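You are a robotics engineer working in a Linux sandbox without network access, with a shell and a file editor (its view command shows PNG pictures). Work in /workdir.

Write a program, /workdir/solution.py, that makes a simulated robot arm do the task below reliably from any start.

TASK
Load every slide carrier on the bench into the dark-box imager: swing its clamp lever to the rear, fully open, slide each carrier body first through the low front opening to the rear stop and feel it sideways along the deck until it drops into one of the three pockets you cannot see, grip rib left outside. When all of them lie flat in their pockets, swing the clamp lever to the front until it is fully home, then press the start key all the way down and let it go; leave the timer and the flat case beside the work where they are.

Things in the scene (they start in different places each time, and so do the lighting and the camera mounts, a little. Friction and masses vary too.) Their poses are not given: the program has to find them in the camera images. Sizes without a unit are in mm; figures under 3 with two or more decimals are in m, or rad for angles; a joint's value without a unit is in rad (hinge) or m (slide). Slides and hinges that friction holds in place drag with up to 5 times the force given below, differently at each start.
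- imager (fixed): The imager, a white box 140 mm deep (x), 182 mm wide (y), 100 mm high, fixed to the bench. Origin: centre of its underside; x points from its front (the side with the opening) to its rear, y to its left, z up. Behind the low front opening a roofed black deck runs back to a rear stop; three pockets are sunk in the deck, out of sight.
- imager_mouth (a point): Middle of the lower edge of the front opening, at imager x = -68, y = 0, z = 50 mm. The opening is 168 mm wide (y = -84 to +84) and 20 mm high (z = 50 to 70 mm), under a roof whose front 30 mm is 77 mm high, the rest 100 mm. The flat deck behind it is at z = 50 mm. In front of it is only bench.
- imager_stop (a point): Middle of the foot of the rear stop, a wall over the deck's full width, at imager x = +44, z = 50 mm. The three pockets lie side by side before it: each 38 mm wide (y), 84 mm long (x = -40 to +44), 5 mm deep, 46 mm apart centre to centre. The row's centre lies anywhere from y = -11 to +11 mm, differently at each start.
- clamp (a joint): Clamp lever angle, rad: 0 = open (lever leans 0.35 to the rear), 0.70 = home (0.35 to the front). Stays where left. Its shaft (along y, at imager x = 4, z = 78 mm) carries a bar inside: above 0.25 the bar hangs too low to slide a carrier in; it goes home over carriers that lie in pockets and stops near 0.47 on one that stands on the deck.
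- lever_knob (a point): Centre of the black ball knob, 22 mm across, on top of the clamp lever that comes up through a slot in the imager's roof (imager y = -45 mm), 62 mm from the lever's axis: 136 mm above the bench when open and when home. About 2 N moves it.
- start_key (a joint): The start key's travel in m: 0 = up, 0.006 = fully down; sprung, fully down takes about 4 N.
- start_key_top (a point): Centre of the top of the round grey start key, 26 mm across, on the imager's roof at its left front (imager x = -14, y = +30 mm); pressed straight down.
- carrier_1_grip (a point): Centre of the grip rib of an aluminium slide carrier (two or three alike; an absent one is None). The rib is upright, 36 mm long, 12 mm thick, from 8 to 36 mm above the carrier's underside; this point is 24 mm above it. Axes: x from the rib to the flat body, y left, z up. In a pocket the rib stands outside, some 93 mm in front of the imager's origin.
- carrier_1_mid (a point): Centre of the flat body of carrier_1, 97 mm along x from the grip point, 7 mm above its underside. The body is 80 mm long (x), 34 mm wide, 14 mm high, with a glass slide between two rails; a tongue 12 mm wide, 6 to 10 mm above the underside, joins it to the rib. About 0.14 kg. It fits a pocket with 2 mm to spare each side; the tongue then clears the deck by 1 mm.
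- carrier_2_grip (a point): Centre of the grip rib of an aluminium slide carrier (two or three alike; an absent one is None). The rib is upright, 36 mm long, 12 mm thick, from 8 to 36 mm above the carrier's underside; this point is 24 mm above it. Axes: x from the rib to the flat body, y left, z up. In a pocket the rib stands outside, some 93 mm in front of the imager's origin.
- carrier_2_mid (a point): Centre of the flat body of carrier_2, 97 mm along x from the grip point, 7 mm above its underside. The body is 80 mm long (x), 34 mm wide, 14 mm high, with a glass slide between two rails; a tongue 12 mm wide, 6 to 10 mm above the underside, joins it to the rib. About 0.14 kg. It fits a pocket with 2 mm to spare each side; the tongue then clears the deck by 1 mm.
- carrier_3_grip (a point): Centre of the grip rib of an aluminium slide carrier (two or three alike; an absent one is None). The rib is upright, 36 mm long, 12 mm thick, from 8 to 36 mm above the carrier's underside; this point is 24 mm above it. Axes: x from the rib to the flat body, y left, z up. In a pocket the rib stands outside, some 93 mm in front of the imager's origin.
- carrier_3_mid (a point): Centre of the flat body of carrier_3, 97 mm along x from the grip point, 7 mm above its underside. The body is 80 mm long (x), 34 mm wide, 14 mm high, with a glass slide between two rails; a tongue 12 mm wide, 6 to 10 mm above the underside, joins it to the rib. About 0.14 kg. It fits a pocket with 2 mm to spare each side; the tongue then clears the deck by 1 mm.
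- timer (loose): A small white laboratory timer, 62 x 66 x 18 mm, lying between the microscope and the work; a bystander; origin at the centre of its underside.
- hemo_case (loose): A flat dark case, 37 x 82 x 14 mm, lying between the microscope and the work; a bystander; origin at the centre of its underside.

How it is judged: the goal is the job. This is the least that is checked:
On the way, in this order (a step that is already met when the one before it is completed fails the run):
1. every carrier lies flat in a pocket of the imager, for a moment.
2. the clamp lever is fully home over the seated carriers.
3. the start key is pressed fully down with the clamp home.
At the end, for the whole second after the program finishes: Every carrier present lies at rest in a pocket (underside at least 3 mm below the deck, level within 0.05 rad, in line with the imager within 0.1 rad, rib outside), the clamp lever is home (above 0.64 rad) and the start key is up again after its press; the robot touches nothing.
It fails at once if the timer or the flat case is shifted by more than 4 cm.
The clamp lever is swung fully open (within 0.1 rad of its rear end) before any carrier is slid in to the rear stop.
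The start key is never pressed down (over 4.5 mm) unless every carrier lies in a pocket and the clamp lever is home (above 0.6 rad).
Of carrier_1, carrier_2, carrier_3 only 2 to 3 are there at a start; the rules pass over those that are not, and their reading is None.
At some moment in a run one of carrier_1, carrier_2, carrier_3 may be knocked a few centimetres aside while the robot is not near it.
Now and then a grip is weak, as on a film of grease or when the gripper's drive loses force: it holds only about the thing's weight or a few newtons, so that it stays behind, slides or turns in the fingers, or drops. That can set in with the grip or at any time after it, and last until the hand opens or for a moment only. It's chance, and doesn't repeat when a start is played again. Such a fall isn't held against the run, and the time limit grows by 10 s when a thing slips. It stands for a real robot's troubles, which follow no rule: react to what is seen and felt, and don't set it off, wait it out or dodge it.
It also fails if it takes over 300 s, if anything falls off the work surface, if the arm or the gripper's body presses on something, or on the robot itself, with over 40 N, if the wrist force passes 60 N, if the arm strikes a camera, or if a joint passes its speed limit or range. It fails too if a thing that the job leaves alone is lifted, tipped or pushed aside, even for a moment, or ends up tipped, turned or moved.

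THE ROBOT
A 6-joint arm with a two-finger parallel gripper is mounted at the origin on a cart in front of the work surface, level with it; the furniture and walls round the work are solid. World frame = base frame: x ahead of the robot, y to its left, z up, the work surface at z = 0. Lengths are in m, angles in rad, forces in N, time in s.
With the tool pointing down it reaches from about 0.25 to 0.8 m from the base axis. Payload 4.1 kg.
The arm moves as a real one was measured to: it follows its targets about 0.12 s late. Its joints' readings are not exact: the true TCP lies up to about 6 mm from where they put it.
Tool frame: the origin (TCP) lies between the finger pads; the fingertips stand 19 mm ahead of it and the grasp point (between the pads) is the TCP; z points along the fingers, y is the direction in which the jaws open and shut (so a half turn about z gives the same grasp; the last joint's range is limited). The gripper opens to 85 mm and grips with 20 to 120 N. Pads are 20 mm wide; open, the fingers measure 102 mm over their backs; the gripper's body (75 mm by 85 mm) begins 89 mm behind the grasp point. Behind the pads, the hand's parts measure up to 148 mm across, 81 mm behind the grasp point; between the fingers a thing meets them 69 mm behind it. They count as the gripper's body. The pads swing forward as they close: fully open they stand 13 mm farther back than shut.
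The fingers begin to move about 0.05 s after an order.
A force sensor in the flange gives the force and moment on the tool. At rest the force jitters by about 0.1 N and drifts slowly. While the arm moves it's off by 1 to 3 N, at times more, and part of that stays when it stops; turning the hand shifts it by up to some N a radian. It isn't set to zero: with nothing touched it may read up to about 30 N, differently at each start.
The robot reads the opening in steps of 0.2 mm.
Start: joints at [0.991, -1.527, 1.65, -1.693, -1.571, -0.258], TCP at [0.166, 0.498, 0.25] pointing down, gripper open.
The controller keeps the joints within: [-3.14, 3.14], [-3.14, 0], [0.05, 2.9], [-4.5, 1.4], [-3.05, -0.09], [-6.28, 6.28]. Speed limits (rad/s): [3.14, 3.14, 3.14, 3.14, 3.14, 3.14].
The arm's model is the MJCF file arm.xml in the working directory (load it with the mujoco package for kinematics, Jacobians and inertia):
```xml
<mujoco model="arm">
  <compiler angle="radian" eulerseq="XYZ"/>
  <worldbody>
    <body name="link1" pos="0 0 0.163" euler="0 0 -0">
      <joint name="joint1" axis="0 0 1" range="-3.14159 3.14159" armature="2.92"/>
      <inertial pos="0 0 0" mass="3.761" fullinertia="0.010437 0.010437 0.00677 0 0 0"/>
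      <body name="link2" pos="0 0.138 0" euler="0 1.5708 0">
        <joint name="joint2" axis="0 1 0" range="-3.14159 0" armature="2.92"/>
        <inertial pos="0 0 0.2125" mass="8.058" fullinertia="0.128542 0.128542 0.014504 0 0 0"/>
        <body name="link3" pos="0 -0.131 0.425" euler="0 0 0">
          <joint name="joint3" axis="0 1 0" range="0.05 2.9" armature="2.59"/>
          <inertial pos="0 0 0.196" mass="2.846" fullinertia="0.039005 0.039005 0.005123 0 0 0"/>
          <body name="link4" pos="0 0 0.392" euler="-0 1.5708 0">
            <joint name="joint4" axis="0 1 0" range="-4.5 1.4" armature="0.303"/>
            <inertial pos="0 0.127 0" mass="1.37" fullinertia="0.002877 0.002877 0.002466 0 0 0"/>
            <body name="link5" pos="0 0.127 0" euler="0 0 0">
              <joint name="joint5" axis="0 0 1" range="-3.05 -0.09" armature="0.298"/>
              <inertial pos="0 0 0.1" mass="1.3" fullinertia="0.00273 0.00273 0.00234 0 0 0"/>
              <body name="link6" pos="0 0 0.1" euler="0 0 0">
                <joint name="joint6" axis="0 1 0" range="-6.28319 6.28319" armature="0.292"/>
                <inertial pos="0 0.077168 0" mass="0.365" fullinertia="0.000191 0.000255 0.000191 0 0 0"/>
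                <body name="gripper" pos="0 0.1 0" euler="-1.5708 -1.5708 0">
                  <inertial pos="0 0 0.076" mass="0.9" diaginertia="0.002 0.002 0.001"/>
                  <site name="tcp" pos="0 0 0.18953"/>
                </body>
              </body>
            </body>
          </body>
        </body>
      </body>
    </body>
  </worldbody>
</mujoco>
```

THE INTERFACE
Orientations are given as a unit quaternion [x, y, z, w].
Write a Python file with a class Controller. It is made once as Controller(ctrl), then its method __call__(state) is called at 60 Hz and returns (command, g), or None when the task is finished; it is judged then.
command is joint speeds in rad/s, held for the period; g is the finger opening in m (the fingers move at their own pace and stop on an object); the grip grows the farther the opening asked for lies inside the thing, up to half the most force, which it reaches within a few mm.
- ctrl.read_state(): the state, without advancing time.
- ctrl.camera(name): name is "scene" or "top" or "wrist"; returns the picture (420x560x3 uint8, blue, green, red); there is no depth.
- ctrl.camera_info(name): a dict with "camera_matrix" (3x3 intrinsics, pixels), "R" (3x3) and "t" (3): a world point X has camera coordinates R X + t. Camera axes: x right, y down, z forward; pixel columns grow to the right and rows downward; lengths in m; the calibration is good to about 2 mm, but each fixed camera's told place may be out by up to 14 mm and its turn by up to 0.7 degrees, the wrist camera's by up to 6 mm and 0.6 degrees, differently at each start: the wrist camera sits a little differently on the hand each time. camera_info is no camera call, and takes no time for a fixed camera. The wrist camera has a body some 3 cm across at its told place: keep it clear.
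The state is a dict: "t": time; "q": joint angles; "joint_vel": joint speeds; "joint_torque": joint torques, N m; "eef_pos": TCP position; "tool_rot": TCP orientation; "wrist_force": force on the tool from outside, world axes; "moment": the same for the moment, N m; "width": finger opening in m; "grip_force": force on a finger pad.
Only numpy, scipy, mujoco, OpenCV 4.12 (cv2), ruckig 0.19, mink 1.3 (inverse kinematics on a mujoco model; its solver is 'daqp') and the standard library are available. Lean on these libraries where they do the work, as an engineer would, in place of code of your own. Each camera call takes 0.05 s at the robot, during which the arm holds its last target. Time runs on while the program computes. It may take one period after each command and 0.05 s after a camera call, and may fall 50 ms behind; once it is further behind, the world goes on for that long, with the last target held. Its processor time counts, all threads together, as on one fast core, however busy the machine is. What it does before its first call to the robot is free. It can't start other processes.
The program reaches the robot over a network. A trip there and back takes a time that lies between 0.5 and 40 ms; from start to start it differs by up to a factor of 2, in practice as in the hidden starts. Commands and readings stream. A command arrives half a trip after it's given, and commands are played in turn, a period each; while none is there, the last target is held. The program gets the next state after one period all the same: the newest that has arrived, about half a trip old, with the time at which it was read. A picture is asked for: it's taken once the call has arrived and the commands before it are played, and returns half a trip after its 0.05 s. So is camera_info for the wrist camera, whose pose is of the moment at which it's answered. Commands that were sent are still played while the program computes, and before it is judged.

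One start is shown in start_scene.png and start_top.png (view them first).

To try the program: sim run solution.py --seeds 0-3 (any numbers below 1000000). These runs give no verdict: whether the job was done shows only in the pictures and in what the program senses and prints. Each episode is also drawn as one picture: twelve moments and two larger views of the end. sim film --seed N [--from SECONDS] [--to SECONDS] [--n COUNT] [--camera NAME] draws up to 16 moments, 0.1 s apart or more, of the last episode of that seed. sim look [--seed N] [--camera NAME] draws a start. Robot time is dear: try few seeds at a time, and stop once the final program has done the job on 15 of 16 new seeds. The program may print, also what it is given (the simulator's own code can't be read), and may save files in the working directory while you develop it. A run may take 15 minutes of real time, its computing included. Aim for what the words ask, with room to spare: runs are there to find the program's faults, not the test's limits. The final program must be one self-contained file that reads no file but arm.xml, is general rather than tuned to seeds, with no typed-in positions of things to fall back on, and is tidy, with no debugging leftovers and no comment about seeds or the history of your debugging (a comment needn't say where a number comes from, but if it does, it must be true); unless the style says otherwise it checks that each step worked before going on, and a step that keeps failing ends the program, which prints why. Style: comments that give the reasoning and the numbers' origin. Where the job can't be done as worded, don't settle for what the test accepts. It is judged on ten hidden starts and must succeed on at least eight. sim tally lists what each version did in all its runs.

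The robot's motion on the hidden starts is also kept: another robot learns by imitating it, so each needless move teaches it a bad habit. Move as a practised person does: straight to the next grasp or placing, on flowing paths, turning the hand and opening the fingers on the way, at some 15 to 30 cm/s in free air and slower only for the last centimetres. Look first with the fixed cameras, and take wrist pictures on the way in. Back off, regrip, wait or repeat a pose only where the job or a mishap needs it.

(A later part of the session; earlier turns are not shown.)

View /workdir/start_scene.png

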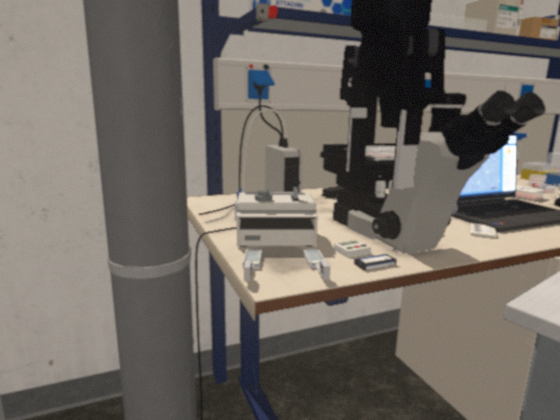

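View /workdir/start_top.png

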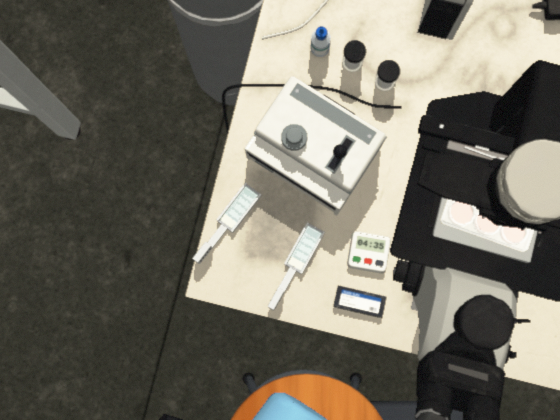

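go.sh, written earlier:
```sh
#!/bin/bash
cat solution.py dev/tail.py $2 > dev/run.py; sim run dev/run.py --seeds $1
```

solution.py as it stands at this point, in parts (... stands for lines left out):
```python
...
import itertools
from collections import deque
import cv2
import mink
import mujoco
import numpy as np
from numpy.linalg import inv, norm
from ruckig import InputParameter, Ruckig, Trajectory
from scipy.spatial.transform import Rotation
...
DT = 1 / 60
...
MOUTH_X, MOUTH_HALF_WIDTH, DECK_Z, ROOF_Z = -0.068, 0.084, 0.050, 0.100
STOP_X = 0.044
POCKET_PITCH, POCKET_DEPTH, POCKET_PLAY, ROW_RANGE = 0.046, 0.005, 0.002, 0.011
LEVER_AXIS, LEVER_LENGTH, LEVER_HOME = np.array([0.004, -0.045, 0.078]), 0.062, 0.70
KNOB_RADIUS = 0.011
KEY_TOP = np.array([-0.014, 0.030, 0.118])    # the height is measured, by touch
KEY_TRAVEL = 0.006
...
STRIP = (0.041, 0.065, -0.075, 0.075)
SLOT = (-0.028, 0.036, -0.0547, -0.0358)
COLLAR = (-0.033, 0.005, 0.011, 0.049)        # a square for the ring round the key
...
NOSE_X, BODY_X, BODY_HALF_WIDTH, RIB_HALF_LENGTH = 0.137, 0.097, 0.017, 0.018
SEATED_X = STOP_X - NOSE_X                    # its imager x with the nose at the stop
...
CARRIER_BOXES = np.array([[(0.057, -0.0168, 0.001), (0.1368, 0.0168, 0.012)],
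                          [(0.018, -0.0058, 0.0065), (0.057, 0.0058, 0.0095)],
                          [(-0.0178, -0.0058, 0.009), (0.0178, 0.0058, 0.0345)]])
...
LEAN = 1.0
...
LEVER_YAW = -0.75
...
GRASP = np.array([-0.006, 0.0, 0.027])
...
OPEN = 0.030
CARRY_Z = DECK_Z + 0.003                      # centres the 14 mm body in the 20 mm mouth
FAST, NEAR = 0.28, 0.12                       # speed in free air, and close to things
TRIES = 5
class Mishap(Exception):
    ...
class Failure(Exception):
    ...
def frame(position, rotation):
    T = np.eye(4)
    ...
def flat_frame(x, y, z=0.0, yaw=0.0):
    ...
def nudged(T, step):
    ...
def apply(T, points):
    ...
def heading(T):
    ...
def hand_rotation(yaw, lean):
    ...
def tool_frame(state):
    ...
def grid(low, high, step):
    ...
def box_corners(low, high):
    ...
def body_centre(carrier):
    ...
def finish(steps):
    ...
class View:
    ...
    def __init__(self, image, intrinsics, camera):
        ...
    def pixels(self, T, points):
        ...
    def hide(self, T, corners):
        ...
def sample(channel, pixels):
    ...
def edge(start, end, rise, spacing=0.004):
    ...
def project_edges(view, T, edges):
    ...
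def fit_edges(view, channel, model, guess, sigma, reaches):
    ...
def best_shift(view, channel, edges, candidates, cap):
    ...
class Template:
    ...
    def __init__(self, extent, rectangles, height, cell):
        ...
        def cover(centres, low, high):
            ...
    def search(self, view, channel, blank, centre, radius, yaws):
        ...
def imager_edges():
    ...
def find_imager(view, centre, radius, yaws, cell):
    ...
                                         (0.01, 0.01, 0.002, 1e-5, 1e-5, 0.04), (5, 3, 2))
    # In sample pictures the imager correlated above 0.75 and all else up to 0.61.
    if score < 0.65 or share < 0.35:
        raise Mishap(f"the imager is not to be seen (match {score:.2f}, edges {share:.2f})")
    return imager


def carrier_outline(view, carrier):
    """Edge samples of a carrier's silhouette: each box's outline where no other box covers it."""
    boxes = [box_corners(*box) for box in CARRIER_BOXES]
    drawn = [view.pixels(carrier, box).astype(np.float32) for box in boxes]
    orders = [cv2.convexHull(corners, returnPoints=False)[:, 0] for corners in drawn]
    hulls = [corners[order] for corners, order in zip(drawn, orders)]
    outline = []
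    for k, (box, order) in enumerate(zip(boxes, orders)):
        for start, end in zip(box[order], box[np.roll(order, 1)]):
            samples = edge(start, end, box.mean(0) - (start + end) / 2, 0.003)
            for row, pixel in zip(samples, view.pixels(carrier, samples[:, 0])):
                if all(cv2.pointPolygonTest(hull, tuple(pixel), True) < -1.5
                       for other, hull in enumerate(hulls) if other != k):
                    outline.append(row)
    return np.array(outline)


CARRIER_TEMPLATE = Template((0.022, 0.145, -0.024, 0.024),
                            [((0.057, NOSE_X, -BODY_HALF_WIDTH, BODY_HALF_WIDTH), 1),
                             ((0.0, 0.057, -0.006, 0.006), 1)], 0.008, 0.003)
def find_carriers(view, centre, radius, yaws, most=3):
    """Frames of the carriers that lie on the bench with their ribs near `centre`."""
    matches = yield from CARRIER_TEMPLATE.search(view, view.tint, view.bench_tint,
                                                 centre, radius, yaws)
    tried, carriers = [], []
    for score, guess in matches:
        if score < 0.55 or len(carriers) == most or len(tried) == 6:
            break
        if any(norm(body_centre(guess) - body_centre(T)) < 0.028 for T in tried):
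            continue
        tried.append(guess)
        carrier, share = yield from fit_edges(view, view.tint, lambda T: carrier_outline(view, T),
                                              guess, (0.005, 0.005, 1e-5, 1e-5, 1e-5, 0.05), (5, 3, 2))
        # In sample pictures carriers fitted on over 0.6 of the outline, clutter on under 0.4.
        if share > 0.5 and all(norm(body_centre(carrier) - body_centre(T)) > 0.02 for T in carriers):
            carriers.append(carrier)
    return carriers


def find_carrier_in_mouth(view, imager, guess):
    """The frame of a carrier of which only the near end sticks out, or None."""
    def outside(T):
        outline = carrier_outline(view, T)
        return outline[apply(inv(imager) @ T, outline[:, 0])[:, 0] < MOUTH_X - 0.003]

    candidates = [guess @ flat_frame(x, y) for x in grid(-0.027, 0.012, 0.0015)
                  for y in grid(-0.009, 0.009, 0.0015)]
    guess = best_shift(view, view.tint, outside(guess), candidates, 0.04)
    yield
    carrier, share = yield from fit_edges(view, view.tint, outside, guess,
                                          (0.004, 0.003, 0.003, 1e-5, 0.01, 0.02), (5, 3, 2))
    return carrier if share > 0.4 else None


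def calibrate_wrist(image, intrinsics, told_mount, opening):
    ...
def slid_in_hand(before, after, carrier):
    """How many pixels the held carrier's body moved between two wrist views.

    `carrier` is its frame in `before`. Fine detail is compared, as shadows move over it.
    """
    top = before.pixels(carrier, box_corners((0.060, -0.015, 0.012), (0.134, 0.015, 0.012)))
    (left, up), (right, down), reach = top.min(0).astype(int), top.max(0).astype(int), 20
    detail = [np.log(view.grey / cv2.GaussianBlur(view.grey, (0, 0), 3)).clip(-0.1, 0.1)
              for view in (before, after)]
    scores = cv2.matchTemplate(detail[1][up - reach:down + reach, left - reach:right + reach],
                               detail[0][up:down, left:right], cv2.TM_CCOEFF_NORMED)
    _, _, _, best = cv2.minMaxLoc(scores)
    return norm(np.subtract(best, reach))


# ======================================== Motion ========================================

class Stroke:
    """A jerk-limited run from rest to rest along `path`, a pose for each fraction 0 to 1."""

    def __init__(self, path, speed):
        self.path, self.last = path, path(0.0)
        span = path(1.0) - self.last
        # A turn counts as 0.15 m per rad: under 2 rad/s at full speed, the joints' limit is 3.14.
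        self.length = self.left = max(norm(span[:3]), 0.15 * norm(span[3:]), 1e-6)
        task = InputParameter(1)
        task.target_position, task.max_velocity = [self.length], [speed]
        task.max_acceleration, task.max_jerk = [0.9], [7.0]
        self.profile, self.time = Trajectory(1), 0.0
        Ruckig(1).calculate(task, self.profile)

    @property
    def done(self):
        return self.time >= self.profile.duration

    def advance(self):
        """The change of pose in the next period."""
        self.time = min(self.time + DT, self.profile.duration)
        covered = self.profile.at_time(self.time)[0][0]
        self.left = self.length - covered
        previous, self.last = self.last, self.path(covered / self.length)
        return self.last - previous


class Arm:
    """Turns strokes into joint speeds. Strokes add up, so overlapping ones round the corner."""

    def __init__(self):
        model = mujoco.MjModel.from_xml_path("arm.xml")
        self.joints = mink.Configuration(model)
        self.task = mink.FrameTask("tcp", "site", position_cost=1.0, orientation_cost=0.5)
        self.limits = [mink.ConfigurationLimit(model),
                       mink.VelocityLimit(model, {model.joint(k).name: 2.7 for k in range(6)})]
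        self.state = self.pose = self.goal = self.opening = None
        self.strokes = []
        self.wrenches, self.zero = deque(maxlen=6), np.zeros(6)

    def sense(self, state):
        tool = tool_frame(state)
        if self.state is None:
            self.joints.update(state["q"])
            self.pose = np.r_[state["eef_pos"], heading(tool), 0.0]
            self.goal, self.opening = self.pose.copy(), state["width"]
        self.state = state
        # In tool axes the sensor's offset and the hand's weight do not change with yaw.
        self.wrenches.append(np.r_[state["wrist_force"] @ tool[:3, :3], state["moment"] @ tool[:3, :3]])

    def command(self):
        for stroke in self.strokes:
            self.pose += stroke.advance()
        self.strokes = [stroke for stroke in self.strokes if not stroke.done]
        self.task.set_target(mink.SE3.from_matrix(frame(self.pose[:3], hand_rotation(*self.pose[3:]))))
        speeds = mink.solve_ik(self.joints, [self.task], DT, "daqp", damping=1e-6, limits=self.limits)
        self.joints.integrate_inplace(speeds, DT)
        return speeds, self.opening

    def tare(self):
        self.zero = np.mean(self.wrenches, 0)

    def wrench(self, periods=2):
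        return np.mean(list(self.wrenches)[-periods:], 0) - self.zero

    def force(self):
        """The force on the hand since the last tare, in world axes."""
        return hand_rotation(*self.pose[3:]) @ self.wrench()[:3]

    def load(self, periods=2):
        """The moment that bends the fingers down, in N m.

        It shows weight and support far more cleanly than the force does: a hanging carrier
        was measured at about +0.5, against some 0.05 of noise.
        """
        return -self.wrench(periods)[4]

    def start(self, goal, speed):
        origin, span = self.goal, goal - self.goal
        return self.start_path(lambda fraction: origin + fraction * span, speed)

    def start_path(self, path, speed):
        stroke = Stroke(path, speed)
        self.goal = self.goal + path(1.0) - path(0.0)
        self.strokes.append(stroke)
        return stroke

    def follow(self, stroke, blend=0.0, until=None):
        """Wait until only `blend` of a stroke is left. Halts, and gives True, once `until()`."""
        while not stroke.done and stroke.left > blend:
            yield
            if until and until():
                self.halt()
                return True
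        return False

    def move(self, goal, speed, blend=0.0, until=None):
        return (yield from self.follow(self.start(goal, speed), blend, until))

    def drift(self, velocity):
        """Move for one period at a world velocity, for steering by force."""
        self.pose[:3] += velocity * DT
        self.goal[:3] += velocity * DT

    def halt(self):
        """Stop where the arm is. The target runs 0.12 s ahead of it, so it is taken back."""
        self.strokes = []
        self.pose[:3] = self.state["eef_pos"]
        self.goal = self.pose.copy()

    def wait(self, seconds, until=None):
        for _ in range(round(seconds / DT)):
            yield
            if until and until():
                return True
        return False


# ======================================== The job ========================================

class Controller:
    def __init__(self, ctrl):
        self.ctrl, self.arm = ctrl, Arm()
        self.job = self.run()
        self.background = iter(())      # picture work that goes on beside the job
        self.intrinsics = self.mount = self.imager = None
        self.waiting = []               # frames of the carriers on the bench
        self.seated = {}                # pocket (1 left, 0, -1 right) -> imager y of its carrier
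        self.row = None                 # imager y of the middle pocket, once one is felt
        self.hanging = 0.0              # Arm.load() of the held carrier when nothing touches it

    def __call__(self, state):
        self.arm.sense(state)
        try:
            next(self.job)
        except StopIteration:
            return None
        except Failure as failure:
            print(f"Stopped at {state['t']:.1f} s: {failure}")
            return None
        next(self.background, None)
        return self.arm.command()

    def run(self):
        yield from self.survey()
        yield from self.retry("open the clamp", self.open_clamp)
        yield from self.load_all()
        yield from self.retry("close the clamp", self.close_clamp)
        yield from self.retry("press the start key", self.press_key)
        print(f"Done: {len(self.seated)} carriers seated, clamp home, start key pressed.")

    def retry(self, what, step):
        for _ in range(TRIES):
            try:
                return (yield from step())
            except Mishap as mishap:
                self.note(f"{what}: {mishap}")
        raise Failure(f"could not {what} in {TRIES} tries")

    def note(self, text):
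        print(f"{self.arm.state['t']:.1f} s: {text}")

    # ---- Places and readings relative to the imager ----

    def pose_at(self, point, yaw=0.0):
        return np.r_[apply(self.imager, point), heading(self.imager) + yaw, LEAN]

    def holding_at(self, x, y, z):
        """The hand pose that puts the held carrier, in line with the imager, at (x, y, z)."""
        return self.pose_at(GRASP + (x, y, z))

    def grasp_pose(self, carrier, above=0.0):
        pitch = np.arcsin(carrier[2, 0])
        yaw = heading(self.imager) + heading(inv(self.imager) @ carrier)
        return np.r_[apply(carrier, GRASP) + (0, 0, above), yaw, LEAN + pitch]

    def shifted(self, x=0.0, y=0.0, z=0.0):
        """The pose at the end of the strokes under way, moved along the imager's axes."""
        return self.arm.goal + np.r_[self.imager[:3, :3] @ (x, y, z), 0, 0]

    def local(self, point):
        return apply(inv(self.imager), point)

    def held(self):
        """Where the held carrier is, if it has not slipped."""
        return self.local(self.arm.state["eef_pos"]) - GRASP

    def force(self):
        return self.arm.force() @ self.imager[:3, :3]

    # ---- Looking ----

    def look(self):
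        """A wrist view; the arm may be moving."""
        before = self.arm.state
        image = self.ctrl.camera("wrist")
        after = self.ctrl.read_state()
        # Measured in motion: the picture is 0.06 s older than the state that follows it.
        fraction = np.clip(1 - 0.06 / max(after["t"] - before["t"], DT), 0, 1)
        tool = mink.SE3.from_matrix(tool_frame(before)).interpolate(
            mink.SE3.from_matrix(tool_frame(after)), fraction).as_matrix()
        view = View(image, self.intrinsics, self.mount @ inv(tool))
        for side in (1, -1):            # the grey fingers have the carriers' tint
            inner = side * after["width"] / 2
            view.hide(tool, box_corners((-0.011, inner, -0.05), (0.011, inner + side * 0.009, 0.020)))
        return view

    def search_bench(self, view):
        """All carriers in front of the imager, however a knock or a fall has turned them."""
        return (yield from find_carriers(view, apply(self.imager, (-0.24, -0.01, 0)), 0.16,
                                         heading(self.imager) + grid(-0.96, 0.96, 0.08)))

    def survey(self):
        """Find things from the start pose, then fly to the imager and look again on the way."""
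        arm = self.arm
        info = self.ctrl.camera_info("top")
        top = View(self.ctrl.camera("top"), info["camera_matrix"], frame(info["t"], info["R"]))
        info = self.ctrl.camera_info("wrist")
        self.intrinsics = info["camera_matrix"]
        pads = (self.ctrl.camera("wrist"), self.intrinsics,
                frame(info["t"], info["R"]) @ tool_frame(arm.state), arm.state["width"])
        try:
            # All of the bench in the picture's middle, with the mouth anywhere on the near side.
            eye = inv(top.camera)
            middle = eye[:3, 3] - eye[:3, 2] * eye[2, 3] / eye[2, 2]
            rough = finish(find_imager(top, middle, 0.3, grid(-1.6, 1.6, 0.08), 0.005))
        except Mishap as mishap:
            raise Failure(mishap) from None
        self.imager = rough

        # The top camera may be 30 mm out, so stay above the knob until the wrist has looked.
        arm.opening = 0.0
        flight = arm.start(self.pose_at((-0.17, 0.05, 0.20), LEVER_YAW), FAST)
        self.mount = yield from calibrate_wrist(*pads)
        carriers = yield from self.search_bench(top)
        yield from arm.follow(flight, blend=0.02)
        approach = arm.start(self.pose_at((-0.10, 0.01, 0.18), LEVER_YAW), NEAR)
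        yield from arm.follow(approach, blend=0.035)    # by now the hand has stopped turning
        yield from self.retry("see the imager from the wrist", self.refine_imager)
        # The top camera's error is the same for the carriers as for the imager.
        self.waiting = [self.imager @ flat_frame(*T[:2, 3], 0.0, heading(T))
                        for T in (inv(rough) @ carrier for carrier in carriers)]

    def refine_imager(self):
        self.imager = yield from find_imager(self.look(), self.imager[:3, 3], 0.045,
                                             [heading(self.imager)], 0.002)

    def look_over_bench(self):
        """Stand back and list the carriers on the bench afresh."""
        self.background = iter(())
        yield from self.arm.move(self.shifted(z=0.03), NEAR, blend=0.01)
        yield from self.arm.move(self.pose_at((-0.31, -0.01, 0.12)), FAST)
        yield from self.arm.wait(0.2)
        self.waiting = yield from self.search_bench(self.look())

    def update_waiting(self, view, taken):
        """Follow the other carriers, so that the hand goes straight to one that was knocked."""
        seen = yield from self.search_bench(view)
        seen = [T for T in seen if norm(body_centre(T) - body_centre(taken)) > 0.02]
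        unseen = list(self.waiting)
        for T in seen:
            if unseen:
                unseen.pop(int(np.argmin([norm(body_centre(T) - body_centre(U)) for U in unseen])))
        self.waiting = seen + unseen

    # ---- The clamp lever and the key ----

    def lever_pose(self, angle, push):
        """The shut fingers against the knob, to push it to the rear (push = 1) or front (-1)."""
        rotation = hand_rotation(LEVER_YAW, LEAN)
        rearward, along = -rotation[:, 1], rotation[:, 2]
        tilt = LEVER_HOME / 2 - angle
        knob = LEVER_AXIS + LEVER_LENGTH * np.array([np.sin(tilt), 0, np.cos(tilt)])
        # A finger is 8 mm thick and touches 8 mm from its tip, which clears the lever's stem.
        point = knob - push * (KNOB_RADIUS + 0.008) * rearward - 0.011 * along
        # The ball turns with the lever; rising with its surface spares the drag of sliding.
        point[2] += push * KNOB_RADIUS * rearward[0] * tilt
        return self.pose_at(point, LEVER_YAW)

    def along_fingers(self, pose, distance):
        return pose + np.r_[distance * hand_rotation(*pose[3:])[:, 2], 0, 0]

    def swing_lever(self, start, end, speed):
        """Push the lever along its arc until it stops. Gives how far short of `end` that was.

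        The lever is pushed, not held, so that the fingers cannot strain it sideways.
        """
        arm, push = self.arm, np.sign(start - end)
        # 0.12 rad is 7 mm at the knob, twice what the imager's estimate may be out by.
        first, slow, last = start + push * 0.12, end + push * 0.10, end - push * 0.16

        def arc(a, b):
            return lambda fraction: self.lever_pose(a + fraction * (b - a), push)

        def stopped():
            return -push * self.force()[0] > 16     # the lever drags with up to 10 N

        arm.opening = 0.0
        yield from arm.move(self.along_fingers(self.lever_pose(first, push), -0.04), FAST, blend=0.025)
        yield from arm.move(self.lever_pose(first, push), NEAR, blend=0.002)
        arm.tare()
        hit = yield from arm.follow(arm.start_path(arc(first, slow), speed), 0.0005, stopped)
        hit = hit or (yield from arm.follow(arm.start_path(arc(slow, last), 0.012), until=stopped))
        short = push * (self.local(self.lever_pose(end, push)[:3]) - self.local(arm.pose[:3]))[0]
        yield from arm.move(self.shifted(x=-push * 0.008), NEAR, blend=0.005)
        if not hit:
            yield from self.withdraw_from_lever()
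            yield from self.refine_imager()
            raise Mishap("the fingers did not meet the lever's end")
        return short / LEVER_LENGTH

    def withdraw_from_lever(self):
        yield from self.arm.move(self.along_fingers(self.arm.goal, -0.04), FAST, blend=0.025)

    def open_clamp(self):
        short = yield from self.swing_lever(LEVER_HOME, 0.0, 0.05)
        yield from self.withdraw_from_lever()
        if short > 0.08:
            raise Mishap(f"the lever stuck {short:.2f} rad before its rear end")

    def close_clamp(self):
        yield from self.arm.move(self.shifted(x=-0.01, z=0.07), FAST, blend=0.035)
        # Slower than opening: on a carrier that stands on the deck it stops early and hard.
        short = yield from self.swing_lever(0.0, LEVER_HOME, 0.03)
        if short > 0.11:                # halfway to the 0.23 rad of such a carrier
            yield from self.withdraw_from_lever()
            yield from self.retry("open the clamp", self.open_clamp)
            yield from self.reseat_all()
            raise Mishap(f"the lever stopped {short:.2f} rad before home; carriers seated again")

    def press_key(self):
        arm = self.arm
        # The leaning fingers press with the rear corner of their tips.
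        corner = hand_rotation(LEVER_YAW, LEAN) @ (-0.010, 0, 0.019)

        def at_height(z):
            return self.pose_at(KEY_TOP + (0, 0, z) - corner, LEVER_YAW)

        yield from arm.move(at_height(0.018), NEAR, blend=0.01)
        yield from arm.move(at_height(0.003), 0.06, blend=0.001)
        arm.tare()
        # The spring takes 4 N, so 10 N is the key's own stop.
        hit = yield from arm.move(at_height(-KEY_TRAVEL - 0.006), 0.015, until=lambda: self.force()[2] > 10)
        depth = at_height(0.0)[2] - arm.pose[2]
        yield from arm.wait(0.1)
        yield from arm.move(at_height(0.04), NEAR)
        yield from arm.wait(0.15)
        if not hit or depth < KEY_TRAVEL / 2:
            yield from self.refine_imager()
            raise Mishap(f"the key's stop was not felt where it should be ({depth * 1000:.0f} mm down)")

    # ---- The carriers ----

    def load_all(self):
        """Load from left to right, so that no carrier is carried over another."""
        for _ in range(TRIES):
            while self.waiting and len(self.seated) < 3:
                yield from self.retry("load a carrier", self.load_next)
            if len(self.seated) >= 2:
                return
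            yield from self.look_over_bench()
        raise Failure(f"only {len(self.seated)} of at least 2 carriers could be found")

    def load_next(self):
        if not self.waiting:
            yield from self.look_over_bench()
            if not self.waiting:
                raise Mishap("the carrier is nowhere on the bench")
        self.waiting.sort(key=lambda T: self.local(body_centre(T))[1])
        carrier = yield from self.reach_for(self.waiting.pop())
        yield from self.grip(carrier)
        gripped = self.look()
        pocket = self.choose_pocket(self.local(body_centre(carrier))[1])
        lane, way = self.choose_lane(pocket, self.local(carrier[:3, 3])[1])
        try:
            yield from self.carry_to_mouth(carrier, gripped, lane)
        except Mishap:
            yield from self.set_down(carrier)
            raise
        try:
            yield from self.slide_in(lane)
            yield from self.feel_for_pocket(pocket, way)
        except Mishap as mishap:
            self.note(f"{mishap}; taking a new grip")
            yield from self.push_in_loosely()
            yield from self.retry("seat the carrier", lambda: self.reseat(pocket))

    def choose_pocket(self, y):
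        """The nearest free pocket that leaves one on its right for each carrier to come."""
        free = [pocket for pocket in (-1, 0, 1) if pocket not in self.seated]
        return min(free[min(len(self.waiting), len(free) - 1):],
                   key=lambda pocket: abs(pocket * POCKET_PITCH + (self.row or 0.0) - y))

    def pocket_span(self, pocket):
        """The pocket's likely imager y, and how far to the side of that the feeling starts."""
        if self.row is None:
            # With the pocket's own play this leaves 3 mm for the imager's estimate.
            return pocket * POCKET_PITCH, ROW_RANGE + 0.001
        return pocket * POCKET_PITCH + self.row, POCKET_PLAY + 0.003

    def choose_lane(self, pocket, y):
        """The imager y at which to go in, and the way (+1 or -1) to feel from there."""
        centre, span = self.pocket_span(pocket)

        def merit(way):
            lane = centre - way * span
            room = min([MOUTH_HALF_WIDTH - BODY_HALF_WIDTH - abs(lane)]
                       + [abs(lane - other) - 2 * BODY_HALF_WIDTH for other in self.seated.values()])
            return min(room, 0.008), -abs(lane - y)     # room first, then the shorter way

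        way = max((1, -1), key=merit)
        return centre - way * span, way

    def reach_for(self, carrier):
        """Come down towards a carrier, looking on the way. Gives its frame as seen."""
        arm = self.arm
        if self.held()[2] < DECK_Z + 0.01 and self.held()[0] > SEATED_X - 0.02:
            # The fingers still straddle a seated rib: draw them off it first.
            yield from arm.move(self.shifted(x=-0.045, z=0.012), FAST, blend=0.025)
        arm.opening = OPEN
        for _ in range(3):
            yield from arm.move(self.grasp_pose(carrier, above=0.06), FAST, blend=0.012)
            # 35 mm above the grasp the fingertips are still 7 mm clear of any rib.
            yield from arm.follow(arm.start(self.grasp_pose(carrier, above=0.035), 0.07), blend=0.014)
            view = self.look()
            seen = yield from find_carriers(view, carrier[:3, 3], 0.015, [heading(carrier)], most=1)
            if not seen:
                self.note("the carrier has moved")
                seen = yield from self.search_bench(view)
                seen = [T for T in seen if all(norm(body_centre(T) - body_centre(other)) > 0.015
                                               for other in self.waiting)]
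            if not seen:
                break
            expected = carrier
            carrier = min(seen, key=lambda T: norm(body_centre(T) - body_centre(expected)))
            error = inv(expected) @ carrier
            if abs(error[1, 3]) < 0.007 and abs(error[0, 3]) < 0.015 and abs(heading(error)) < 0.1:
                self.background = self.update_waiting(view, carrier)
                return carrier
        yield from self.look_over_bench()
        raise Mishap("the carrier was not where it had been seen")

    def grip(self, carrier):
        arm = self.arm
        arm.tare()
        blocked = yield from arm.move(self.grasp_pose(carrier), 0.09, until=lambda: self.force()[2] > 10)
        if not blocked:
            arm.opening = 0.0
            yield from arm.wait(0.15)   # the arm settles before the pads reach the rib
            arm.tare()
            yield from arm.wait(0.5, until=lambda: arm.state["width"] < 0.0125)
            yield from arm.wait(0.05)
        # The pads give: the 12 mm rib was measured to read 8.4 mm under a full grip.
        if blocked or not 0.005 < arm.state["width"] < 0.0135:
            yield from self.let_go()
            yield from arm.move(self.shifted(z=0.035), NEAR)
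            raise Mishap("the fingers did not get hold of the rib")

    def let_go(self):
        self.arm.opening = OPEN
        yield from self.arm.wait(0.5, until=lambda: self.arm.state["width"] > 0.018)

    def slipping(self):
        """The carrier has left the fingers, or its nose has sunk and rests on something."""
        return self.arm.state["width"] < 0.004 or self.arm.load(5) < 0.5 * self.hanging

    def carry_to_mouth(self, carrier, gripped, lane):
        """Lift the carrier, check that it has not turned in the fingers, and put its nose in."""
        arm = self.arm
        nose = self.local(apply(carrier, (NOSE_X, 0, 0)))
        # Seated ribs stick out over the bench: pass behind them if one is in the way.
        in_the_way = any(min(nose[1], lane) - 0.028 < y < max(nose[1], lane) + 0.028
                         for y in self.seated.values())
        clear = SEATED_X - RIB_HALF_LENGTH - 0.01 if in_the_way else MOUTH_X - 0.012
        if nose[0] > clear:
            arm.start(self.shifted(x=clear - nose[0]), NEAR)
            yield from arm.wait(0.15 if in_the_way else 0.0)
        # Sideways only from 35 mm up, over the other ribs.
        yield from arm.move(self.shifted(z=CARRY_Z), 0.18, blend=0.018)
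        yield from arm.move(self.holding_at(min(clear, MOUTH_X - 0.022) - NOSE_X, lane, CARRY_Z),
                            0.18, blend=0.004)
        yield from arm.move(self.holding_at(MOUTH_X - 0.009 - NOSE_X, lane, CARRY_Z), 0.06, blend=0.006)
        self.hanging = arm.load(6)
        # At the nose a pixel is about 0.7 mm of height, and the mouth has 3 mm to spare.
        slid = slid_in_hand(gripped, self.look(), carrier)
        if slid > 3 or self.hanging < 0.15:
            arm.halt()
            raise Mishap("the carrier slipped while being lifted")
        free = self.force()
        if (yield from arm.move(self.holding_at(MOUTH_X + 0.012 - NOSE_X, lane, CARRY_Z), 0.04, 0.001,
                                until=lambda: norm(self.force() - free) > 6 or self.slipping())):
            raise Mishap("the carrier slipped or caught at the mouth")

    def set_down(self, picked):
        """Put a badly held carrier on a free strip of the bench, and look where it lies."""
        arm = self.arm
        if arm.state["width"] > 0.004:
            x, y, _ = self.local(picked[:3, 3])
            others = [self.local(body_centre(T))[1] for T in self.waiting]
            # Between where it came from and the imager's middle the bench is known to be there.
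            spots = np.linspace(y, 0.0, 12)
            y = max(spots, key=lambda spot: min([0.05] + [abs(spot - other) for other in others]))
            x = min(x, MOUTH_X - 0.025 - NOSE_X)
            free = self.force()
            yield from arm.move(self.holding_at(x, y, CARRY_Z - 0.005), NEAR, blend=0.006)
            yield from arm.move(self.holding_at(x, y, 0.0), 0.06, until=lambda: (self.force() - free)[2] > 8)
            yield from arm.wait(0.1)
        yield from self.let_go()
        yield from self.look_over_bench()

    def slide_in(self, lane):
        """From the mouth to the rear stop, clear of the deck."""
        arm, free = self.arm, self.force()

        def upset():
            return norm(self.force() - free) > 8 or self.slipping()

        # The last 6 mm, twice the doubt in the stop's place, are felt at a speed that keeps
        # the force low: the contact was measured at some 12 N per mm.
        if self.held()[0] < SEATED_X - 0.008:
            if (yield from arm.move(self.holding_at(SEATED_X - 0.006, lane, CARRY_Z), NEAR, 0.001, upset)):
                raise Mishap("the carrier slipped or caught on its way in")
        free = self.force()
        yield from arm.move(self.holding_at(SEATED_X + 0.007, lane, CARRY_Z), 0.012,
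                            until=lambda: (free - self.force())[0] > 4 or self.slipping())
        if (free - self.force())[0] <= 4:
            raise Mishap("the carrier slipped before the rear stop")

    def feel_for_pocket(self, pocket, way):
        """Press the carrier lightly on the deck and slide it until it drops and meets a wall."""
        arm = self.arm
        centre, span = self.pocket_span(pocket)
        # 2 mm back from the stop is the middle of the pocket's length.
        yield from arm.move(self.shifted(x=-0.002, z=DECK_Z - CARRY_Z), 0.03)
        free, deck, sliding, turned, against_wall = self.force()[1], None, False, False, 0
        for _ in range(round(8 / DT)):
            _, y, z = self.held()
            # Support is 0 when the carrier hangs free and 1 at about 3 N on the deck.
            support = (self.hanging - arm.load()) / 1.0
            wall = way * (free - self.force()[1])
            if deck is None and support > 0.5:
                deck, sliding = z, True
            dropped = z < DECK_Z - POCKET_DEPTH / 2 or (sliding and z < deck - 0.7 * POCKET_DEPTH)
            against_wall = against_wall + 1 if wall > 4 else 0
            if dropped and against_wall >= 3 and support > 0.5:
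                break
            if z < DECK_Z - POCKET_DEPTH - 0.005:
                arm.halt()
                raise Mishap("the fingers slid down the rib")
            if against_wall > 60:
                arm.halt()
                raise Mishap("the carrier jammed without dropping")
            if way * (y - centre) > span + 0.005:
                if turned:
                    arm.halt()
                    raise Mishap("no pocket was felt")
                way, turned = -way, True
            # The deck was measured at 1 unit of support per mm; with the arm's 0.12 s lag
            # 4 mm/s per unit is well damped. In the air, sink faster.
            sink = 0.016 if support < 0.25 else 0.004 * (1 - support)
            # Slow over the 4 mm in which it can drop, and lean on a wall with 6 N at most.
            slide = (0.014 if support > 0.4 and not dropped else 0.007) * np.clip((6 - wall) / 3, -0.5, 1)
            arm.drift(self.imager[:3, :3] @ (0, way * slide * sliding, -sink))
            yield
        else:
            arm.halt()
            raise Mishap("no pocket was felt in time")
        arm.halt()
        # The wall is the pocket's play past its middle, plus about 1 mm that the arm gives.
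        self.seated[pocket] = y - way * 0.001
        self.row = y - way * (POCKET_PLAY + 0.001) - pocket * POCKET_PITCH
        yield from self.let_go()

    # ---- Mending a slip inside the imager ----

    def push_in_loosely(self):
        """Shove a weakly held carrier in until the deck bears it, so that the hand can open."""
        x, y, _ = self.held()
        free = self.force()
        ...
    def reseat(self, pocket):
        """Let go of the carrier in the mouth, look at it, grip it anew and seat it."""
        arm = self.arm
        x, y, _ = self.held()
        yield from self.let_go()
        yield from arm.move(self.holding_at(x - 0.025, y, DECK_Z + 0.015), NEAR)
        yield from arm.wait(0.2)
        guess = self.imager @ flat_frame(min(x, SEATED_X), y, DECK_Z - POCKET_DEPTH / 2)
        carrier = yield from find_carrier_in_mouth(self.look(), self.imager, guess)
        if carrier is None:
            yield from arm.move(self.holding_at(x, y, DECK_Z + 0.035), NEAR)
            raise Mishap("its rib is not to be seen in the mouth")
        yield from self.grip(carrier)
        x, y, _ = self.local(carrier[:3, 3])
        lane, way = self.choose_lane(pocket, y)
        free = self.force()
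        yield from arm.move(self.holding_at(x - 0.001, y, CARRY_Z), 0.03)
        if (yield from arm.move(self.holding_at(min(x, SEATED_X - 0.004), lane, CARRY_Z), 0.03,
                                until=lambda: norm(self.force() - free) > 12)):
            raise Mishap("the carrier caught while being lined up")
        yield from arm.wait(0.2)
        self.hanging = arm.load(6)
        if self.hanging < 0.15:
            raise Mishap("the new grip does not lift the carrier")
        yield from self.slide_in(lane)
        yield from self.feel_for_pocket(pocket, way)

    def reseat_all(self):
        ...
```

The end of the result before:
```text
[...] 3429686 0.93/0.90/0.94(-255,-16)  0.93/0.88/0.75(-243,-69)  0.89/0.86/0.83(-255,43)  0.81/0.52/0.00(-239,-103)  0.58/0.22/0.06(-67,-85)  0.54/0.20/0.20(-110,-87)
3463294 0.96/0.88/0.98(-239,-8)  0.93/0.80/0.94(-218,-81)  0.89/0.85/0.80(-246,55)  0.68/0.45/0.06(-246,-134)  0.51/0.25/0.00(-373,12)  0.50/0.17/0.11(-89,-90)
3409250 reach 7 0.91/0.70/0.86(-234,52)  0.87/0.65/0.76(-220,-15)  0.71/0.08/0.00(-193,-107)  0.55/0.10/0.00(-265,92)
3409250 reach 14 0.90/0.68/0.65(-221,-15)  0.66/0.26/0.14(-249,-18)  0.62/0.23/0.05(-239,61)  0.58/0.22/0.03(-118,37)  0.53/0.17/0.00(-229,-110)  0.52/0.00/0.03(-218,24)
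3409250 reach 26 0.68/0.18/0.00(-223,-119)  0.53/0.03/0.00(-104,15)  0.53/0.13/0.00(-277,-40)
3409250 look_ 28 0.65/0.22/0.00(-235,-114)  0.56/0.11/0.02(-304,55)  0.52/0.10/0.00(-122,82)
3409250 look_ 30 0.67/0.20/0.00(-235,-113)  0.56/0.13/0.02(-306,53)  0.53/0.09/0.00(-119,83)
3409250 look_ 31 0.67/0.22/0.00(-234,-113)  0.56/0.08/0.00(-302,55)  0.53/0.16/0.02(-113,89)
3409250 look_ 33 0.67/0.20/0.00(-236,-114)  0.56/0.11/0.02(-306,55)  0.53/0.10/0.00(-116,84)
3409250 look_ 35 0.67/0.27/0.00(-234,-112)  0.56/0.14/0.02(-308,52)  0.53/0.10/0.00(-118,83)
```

```bash
cd /workdir; cat > dev/ed.py <<'E'
def edit(pairs,f='/workdir/solution.py'):
    s=open(f).read()
    for a,b in pairs:
        assert s.count(a)==1,(s.count(a),a)
        s=s.replace(a,b)
    open(f,'w').write(s)
def between(a,b,new,f='/workdir/solution.py'):
    s=open(f).read(); assert s.count(a)==1,(s.count(a),a); i=s.index(a); j=s.index(b,i) if b else len(s)
    open(f,'w').write(s[:i]+new+s[j:])
E
python - <<'E'
import sys;sys.path.insert(0,'dev')
from ed import *
edit([
("def carrier_outline(view, carrier):","def carrier_outline(view, carrier, parts=(0, 1, 2)):"),
("""    for k, (box, order) in enumerate(zip(boxes, orders)):
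""","""    for k in parts:
        box, order = boxes[k], orders[k]
"""),
("len(tried) == 6","len(tried) == 8"),
("""        # In sample pictures carriers fitted on over 0.6 of the outline, clutter on under 0.4.
        if share > 0.5 and all(norm(body_centre(carrier) - body_centre(T)) > 0.02 for T in carriers):
""","""        # The flat case's label passes for a body, but has no tongue and rib: in sample pictures
        # those fitted on over 0.6 of their outline for carriers and under 0.3 for anything else.
        _, handle = yield from fit_edges(view, view.tint, lambda T: carrier_outline(view, T, (1, 2)),
                                         carrier, [1e-5] * 6, (2,))
        distinct = all(norm(body_centre(carrier) - body_centre(T)) > 0.02 for T in carriers)
        if share > 0.45 and handle > 0.35 and distinct:
"""),
("""    carrier, share = yield from fit_edges(view, view.tint, outside, guess,
                                          (0.004, 0.003, 0.003, 1e-5, 0.01, 0.02), (5, 3, 2))
    return carrier if share > 0.4 else None""","""    # With one side over a pocket it lies rolled by up to 0.15 rad.
    carrier, share = yield from fit_edges(view, view.tint, outside, guess,
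                                          (0.004, 0.003, 0.002, 0.06, 0.005, 0.01), (5, 3, 2))
    return carrier if share > 0.35 else None"""),
("(-0.17, 0.05, 0.20), LEVER_YAW)","(-0.20, 0.0, 0.205), LEVER_YAW / 2)"),
("(-0.10, 0.01, 0.18), LEVER_YAW)","(-0.125, -0.015, 0.18), LEVER_YAW / 2)"),
("        self.waiting = []               # frames","        self.total = 2                  # carriers known to be there: two at the least\n        self.waiting = []               # frames"),
("""        return self.arm.state["width"] < 0.004 or self.arm.load(5) < 0.5 * self.hanging
""","""        return self.grip_lost() or self.arm.load(5) < 0.55 * self.hanging

    def grip_lost(self):
        return self.arm.state["width"] < 0.004 or self.arm.state["grip_force"] < 40     # of 60 N

    def weigh(self):
        \"\"\"Note the lifted carrier's load. One that had sagged was measured at under 0.2.\"\"\"
        self.hanging = self.arm.load(6)
        if self.hanging < 0.25 or self.grip_lost():
            self.arm.halt()
            raise Mishap("the grip does not bear the carrier")
"""),
("""        self.hanging = arm.load(6)
        # At the nose""","""        self.weigh()
        # At the nose"""),
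("""        slid = slid_in_hand(gripped, self.look(), carrier)
        if slid > 3 or self.hanging < 0.15:
""","""        if slid_in_hand(gripped, self.look(), carrier) > 3:
"""),
("MOUTH_X + 0.012 - NOSE_X, lane, CARRY_Z), 0.04, 0.001","MOUTH_X + 0.006 - NOSE_X, lane, CARRY_Z), 0.04, 0.002"),
("""        self.hanging = arm.load(6)
        if self.hanging < 0.15:
            raise Mishap("the new grip does not lift the carrier")
""","""        self.weigh()
"""),
])
between("    def load_all(self):","    def choose_pocket",'''    def load_all(self):
        while len(self.seated) < 3 and (self.waiting or len(self.seated) < self.total):
            yield from self.retry("load a carrier", self.load_next)

    def load_next(self):
        if not self.waiting:
            if len(self.seated) >= self.total:
                return                  # a second look has shown the bench to be empty
            yield from self.look_over_bench()
            if not self.waiting:
                raise Mishap("a carrier is missing from the bench")
        # From left to right, so that no carrier is carried over another.
        self.waiting.sort(key=lambda T: self.local(body_centre(T))[1])
        carrier = yield from self.reach_for(self.waiting.pop())
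        self.total = max(self.total, len(self.seated) + 1)
        yield from self.grip(carrier)
        gripped = self.look()
        pocket = self.choose_pocket(self.local(body_centre(carrier))[1])
        lane, way = self.choose_lane(pocket, self.local(carrier[:3, 3])[1])
        try:
            yield from self.carry_to_mouth(carrier, gripped, lane)
            yield from self.slide_in(lane)
            yield from self.feel_for_pocket(pocket, way)
        except Mishap as mishap:
            # A slip takes up to 0.1 s to show, so only a nose 12 mm in is surely on the deck.
            if self.held()[0] + NOSE_X < MOUTH_X + 0.012:
                yield from self.set_down(carrier)
                raise
            self.note(f"{mishap}; taking a new grip")
            yield from self.push_in_loosely()
            yield from self.retry("seat the carrier", lambda: self.reseat(pocket))

''')
between("    def feel_for_pocket","    # ---- Mending",'''    def feel_for_pocket(self, pocket, way):
        """Press the carrier lightly on the deck and slide it until it drops and meets a wall."""
        arm = self.arm
        centre, span = self.pocket_span(pocket)
        # 2 mm back from the stop is the middle of the pocket's length.
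        yield from arm.move(self.shifted(x=-0.002, z=DECK_Z - CARRY_Z), 0.03)
        free, deck, turned, at_wall = self.force()[1], None, False, 0
        for _ in range(round(8 / DT)):
            _, y, z = self.held()
            # In N m: 0 while the carrier hangs free, 1 when it presses with about 3 N.
            support = self.hanging - arm.load()
            if deck is None and support > 0.5:
                deck = z
            # The side force beyond the deck's friction, which was measured at up to 0.7.
            wall = way * (free - self.force()[1]) - 2 * max(support, 0)
            at_wall = at_wall + 1 if wall > 2.5 else 0
            dropped = z < DECK_Z - POCKET_DEPTH / 2 or (deck is not None and z < deck - 0.7 * POCKET_DEPTH)
            if dropped and at_wall >= 3 and support > 0.5:
                arm.halt()
                # The wall is the pocket's play past its middle, and the arm gives about 1 mm.
                self.seated[pocket] = y - way * 0.001
                self.row = y - way * (POCKET_PLAY + 0.001) - pocket * POCKET_PITCH
                return (yield from self.let_go())
            overshot = way * (y - centre) > span + 0.005
            slid_down = z < DECK_Z - POCKET_DEPTH - 0.004
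            if (overshot and turned) or slid_down or at_wall > 1 / DT or self.grip_lost():
                break
            if overshot:
                way, turned = -way, True
            # Support was measured to grow by about 1 per mm; with the arm's 0.12 s lag, 4 mm/s
            # per unit is well damped. Through the air above a pocket's floor, sink faster.
            above_floor = self.local(arm.pose[:3])[2] - GRASP[2] > DECK_Z - POCKET_DEPTH
            sink = 0.02 if support < 0.25 and above_floor else 0.004 * (1 - support)
            # Slow down once it drops, and lean on a wall with 5 N at most.
            slide = 0.0 if deck is None else 0.015 if support > 0.4 and not dropped else 0.008
            arm.drift(self.imager[:3, :3] @ (0, way * slide * np.clip((5 - wall) / 3, -0.5, 1), -sink))
            yield
        arm.halt()
        raise Mishap("the carrier slipped or found no pocket")

''')
E
dev/go.sh 0-3
```

```text
seed 0: ran (35.18 s)
  peaks (forces smoothed over 0.04 s; joint_speed as a share of its limit): {'wrist_N': 22.65, 'joint_speed': 0.86}
  printed:
    25.6 s: press the start key: the imager is not to be seen (match 0.41, edges 0.74)
       dbg [0.71, 0.91, 0.84, 0.85, 0.87, 0.85, 0.57, 0.0, 0.18, 0.0, 0.82, 0.73, 0.7, 0.73, 0.74, 0.67, 0.65, 0.38, 0.0, 0.13, 0.0, 'slid 1.0', 0.65, 0.79, 0.67, 0.81, 0.09, 0.07, 0.22, 0.0, 'slid 1.0', 0.74]
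    27.6 s: press the start key: the imager is not to be seen (match 0.41, edges 0.76)
       dbg [0.76]
    29.7 s: press the start key: the imager is not to be seen (match 0.41, edges 0.76)
       dbg [0.76]
    31.7 s: press the start key: the imager is not to be seen (match 0.41, edges 0.78)
       dbg [0.78]
    33.7 s: press the start key: the imager is not to be seen (match 0.41, edges 0.76)
       dbg [0.76]
    Stopped at 33.7 s: could not press the start key in 5 tries
    /workdir/data/r_3409250.pkl z -1.1 lever short -0.050 | hang 0.46 stop +0.8 | p1 w-1 row 9.4 z 45.0 (1.2s) | hang 0.55 stop +1.4 | p-1 w-1 row 9.3 z 44.9 (1.4s) | lever short -0.042
    dbg []
seed 1: ran (35.66 s, 0.05 s of it while the program computed)
  peaks (forces smoothed over 0.04 s; joint_speed as a share of its limit): {'wrist_N': 24.68, 'joint_speed': 0.86}
  printed:
    26.1 s: press the start key: the imager is not to be seen (match 0.41, edges 0.70)
       dbg [0.77, 0.95, 0.85, 0.85, 0.87, 0.78, 0.17, 0.0, 0.34, 0.0, 0.79, 0.76, 0.77, 0.73, 0.78, 0.57, 0.29, 0.19, 0.0, 0.16, 0.0, 'slid 1.0', 0.76, 0.83, 0.79, 0.77, 0.15, 0.04, 0.19, 0.0, 0.07, 0.09, 'slid 1.0', 0.7]
    28.2 s: press the start key: the imager is not to be seen (match 0.41, edges 0.72)
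       dbg [0.72]
    30.2 s: press the start key: the imager is not to be seen (match 0.41, edges 0.73)
       dbg [0.73]
    32.2 s: press the start key: the imager is not to be seen (match 0.41, edges 0.73)
       dbg [0.73]
    34.2 s: press the start key: the imager is not to be seen (match 0.41, edges 0.73)
       dbg [0.73]
    Stopped at 34.2 s: could not press the start key in 5 tries
    /workdir/data/r_3420510.pkl z -2.2 lever short -0.051 | hang 0.46 stop +0.7 | p1 w1 row -0.7 z 45.0 (1.7s) | hang 0.44 stop +1.3 | p0 w1 row -0.6 z 45.1 (1.3s) | lever short -0.029
    dbg []
seed 2: ran (42.31 s)
  peaks (forces smoothed over 0.04 s; joint_speed as a share of its limit): {'wrist_N': 22.86, 'joint_speed': 0.86}
  printed:
    32.7 s: press the start key: the imager is not to be seen (match 0.35, edges 0.79)
       dbg [0.67, 0.89, 0.84, 0.92, 0.77, 0.91, 0.84, 0.85, 0.83, 0.7, 0.93, 0.72, 0.86, 0.72, 0.8, 0.74, 0.74, 'slid 1.0', 0.71, 0.81, 0.7, 0.88, 0.8, 0.71, 0.26, 0.0, 0.31, 0.18, 0.12, 0.12, 'slid 1.0', 0.75, 0.88, 0.78, 0.86, 0.23, 0.02, 0.14, 0.31, 'slid 1.0', 0.79]
    34.8 s: press the start key: the imager is not to be seen (match 0.35, edges 0.81)
       dbg [0.81]
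    36.8 s: press the start key: the imager is not to be seen (match 0.35, edges 0.80)
       dbg [0.8]
    38.8 s: press the start key: the imager is not to be seen (match 0.35, edges 0.80)
       dbg [0.8]
    40.9 s: press the start key: the imager is not to be seen (match 0.35, edges 0.79)
       dbg [0.79]
    Stopped at 40.9 s: could not press the start key in 5 tries
    /workdir/data/r_3463294.pkl z -1.2 lever short -0.062 | hang 0.47 stop +0.6 | p1 w-1 row 5.8 z 45.0 (1.4s) | hang 0.48 stop +1.2 | p0 w1 row 6.2 z 44.9 (1.3s) | hang 0.57 stop +1.6 | p-1 w1 row 6.3 z 45.0 (1.3s) | lever short -0.031
    dbg []
seed 3: ran (42.34 s, 0.05 s of it while the program computed)
  peaks (forces smoothed over 0.04 s; joint_speed as a share of its limit): {'wrist_N': 21.86, 'joint_speed': 0.86}
  printed:
    32.8 s: press the start key: the imager is not to be seen (match 0.38, edges 0.69)
       dbg [0.65, 0.9, 0.86, 0.94, 0.85, 0.89, 0.85, 0.81, 0.78, 0.75, 0.86, 0.69, 0.74, 0.61, 0.36, 0.63, 0.54, 'slid 1.0', 0.68, 0.74, 0.72, 0.79, 0.62, 0.38, 0.18, 0.11, 0.17, 0.13, 'slid 1.0', 0.75, 0.86, 0.77, 0.91, 0.29, 0.36, 0.15, 0.26, 0.15, 0.08, 0.38, 0.2, 0.19, 0.27, 'slid 1.0', 0.69]
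    34.8 s: press the start key: the imager is not to be seen (match 0.38, edges 0.68)
       dbg [0.68]
    36.9 s: press the start key: the imager is not to be seen (match 0.38, edges 0.73)
       dbg [0.73]
    38.9 s: press the start key: the imager is not to be seen (match 0.38, edges 0.70)
       dbg [0.7]
    40.9 s: press the start key: the imager is not to be seen (match 0.38, edges 0.71)
       dbg [0.71]
    Stopped at 40.9 s: could not press the start key in 5 tries
    /workdir/data/r_3268334.pkl z -1.7 lever short -0.039 | hang 0.50 stop +0.9 | p1 w1 row -1.4 z 45.0 (1.7s) | hang 0.37 stop +1.2 | p0 w1 row -1.1 z 44.9 (1.3s) | hang 0.56 stop +2.0 | p-1 w1 row -1.3 z 45.3 (1.2s) | lever short -0.048
    dbg []
seed 0 drawn, picture: /workdir/pics/film_28_0.png
seed 1 drawn, picture: /workdir/pics/film_28_1.png
seed 2 drawn, picture: /workdir/pics/film_28_2.png
seed 3 drawn, picture: /workdir/pics/film_28_3.png
4 run
```

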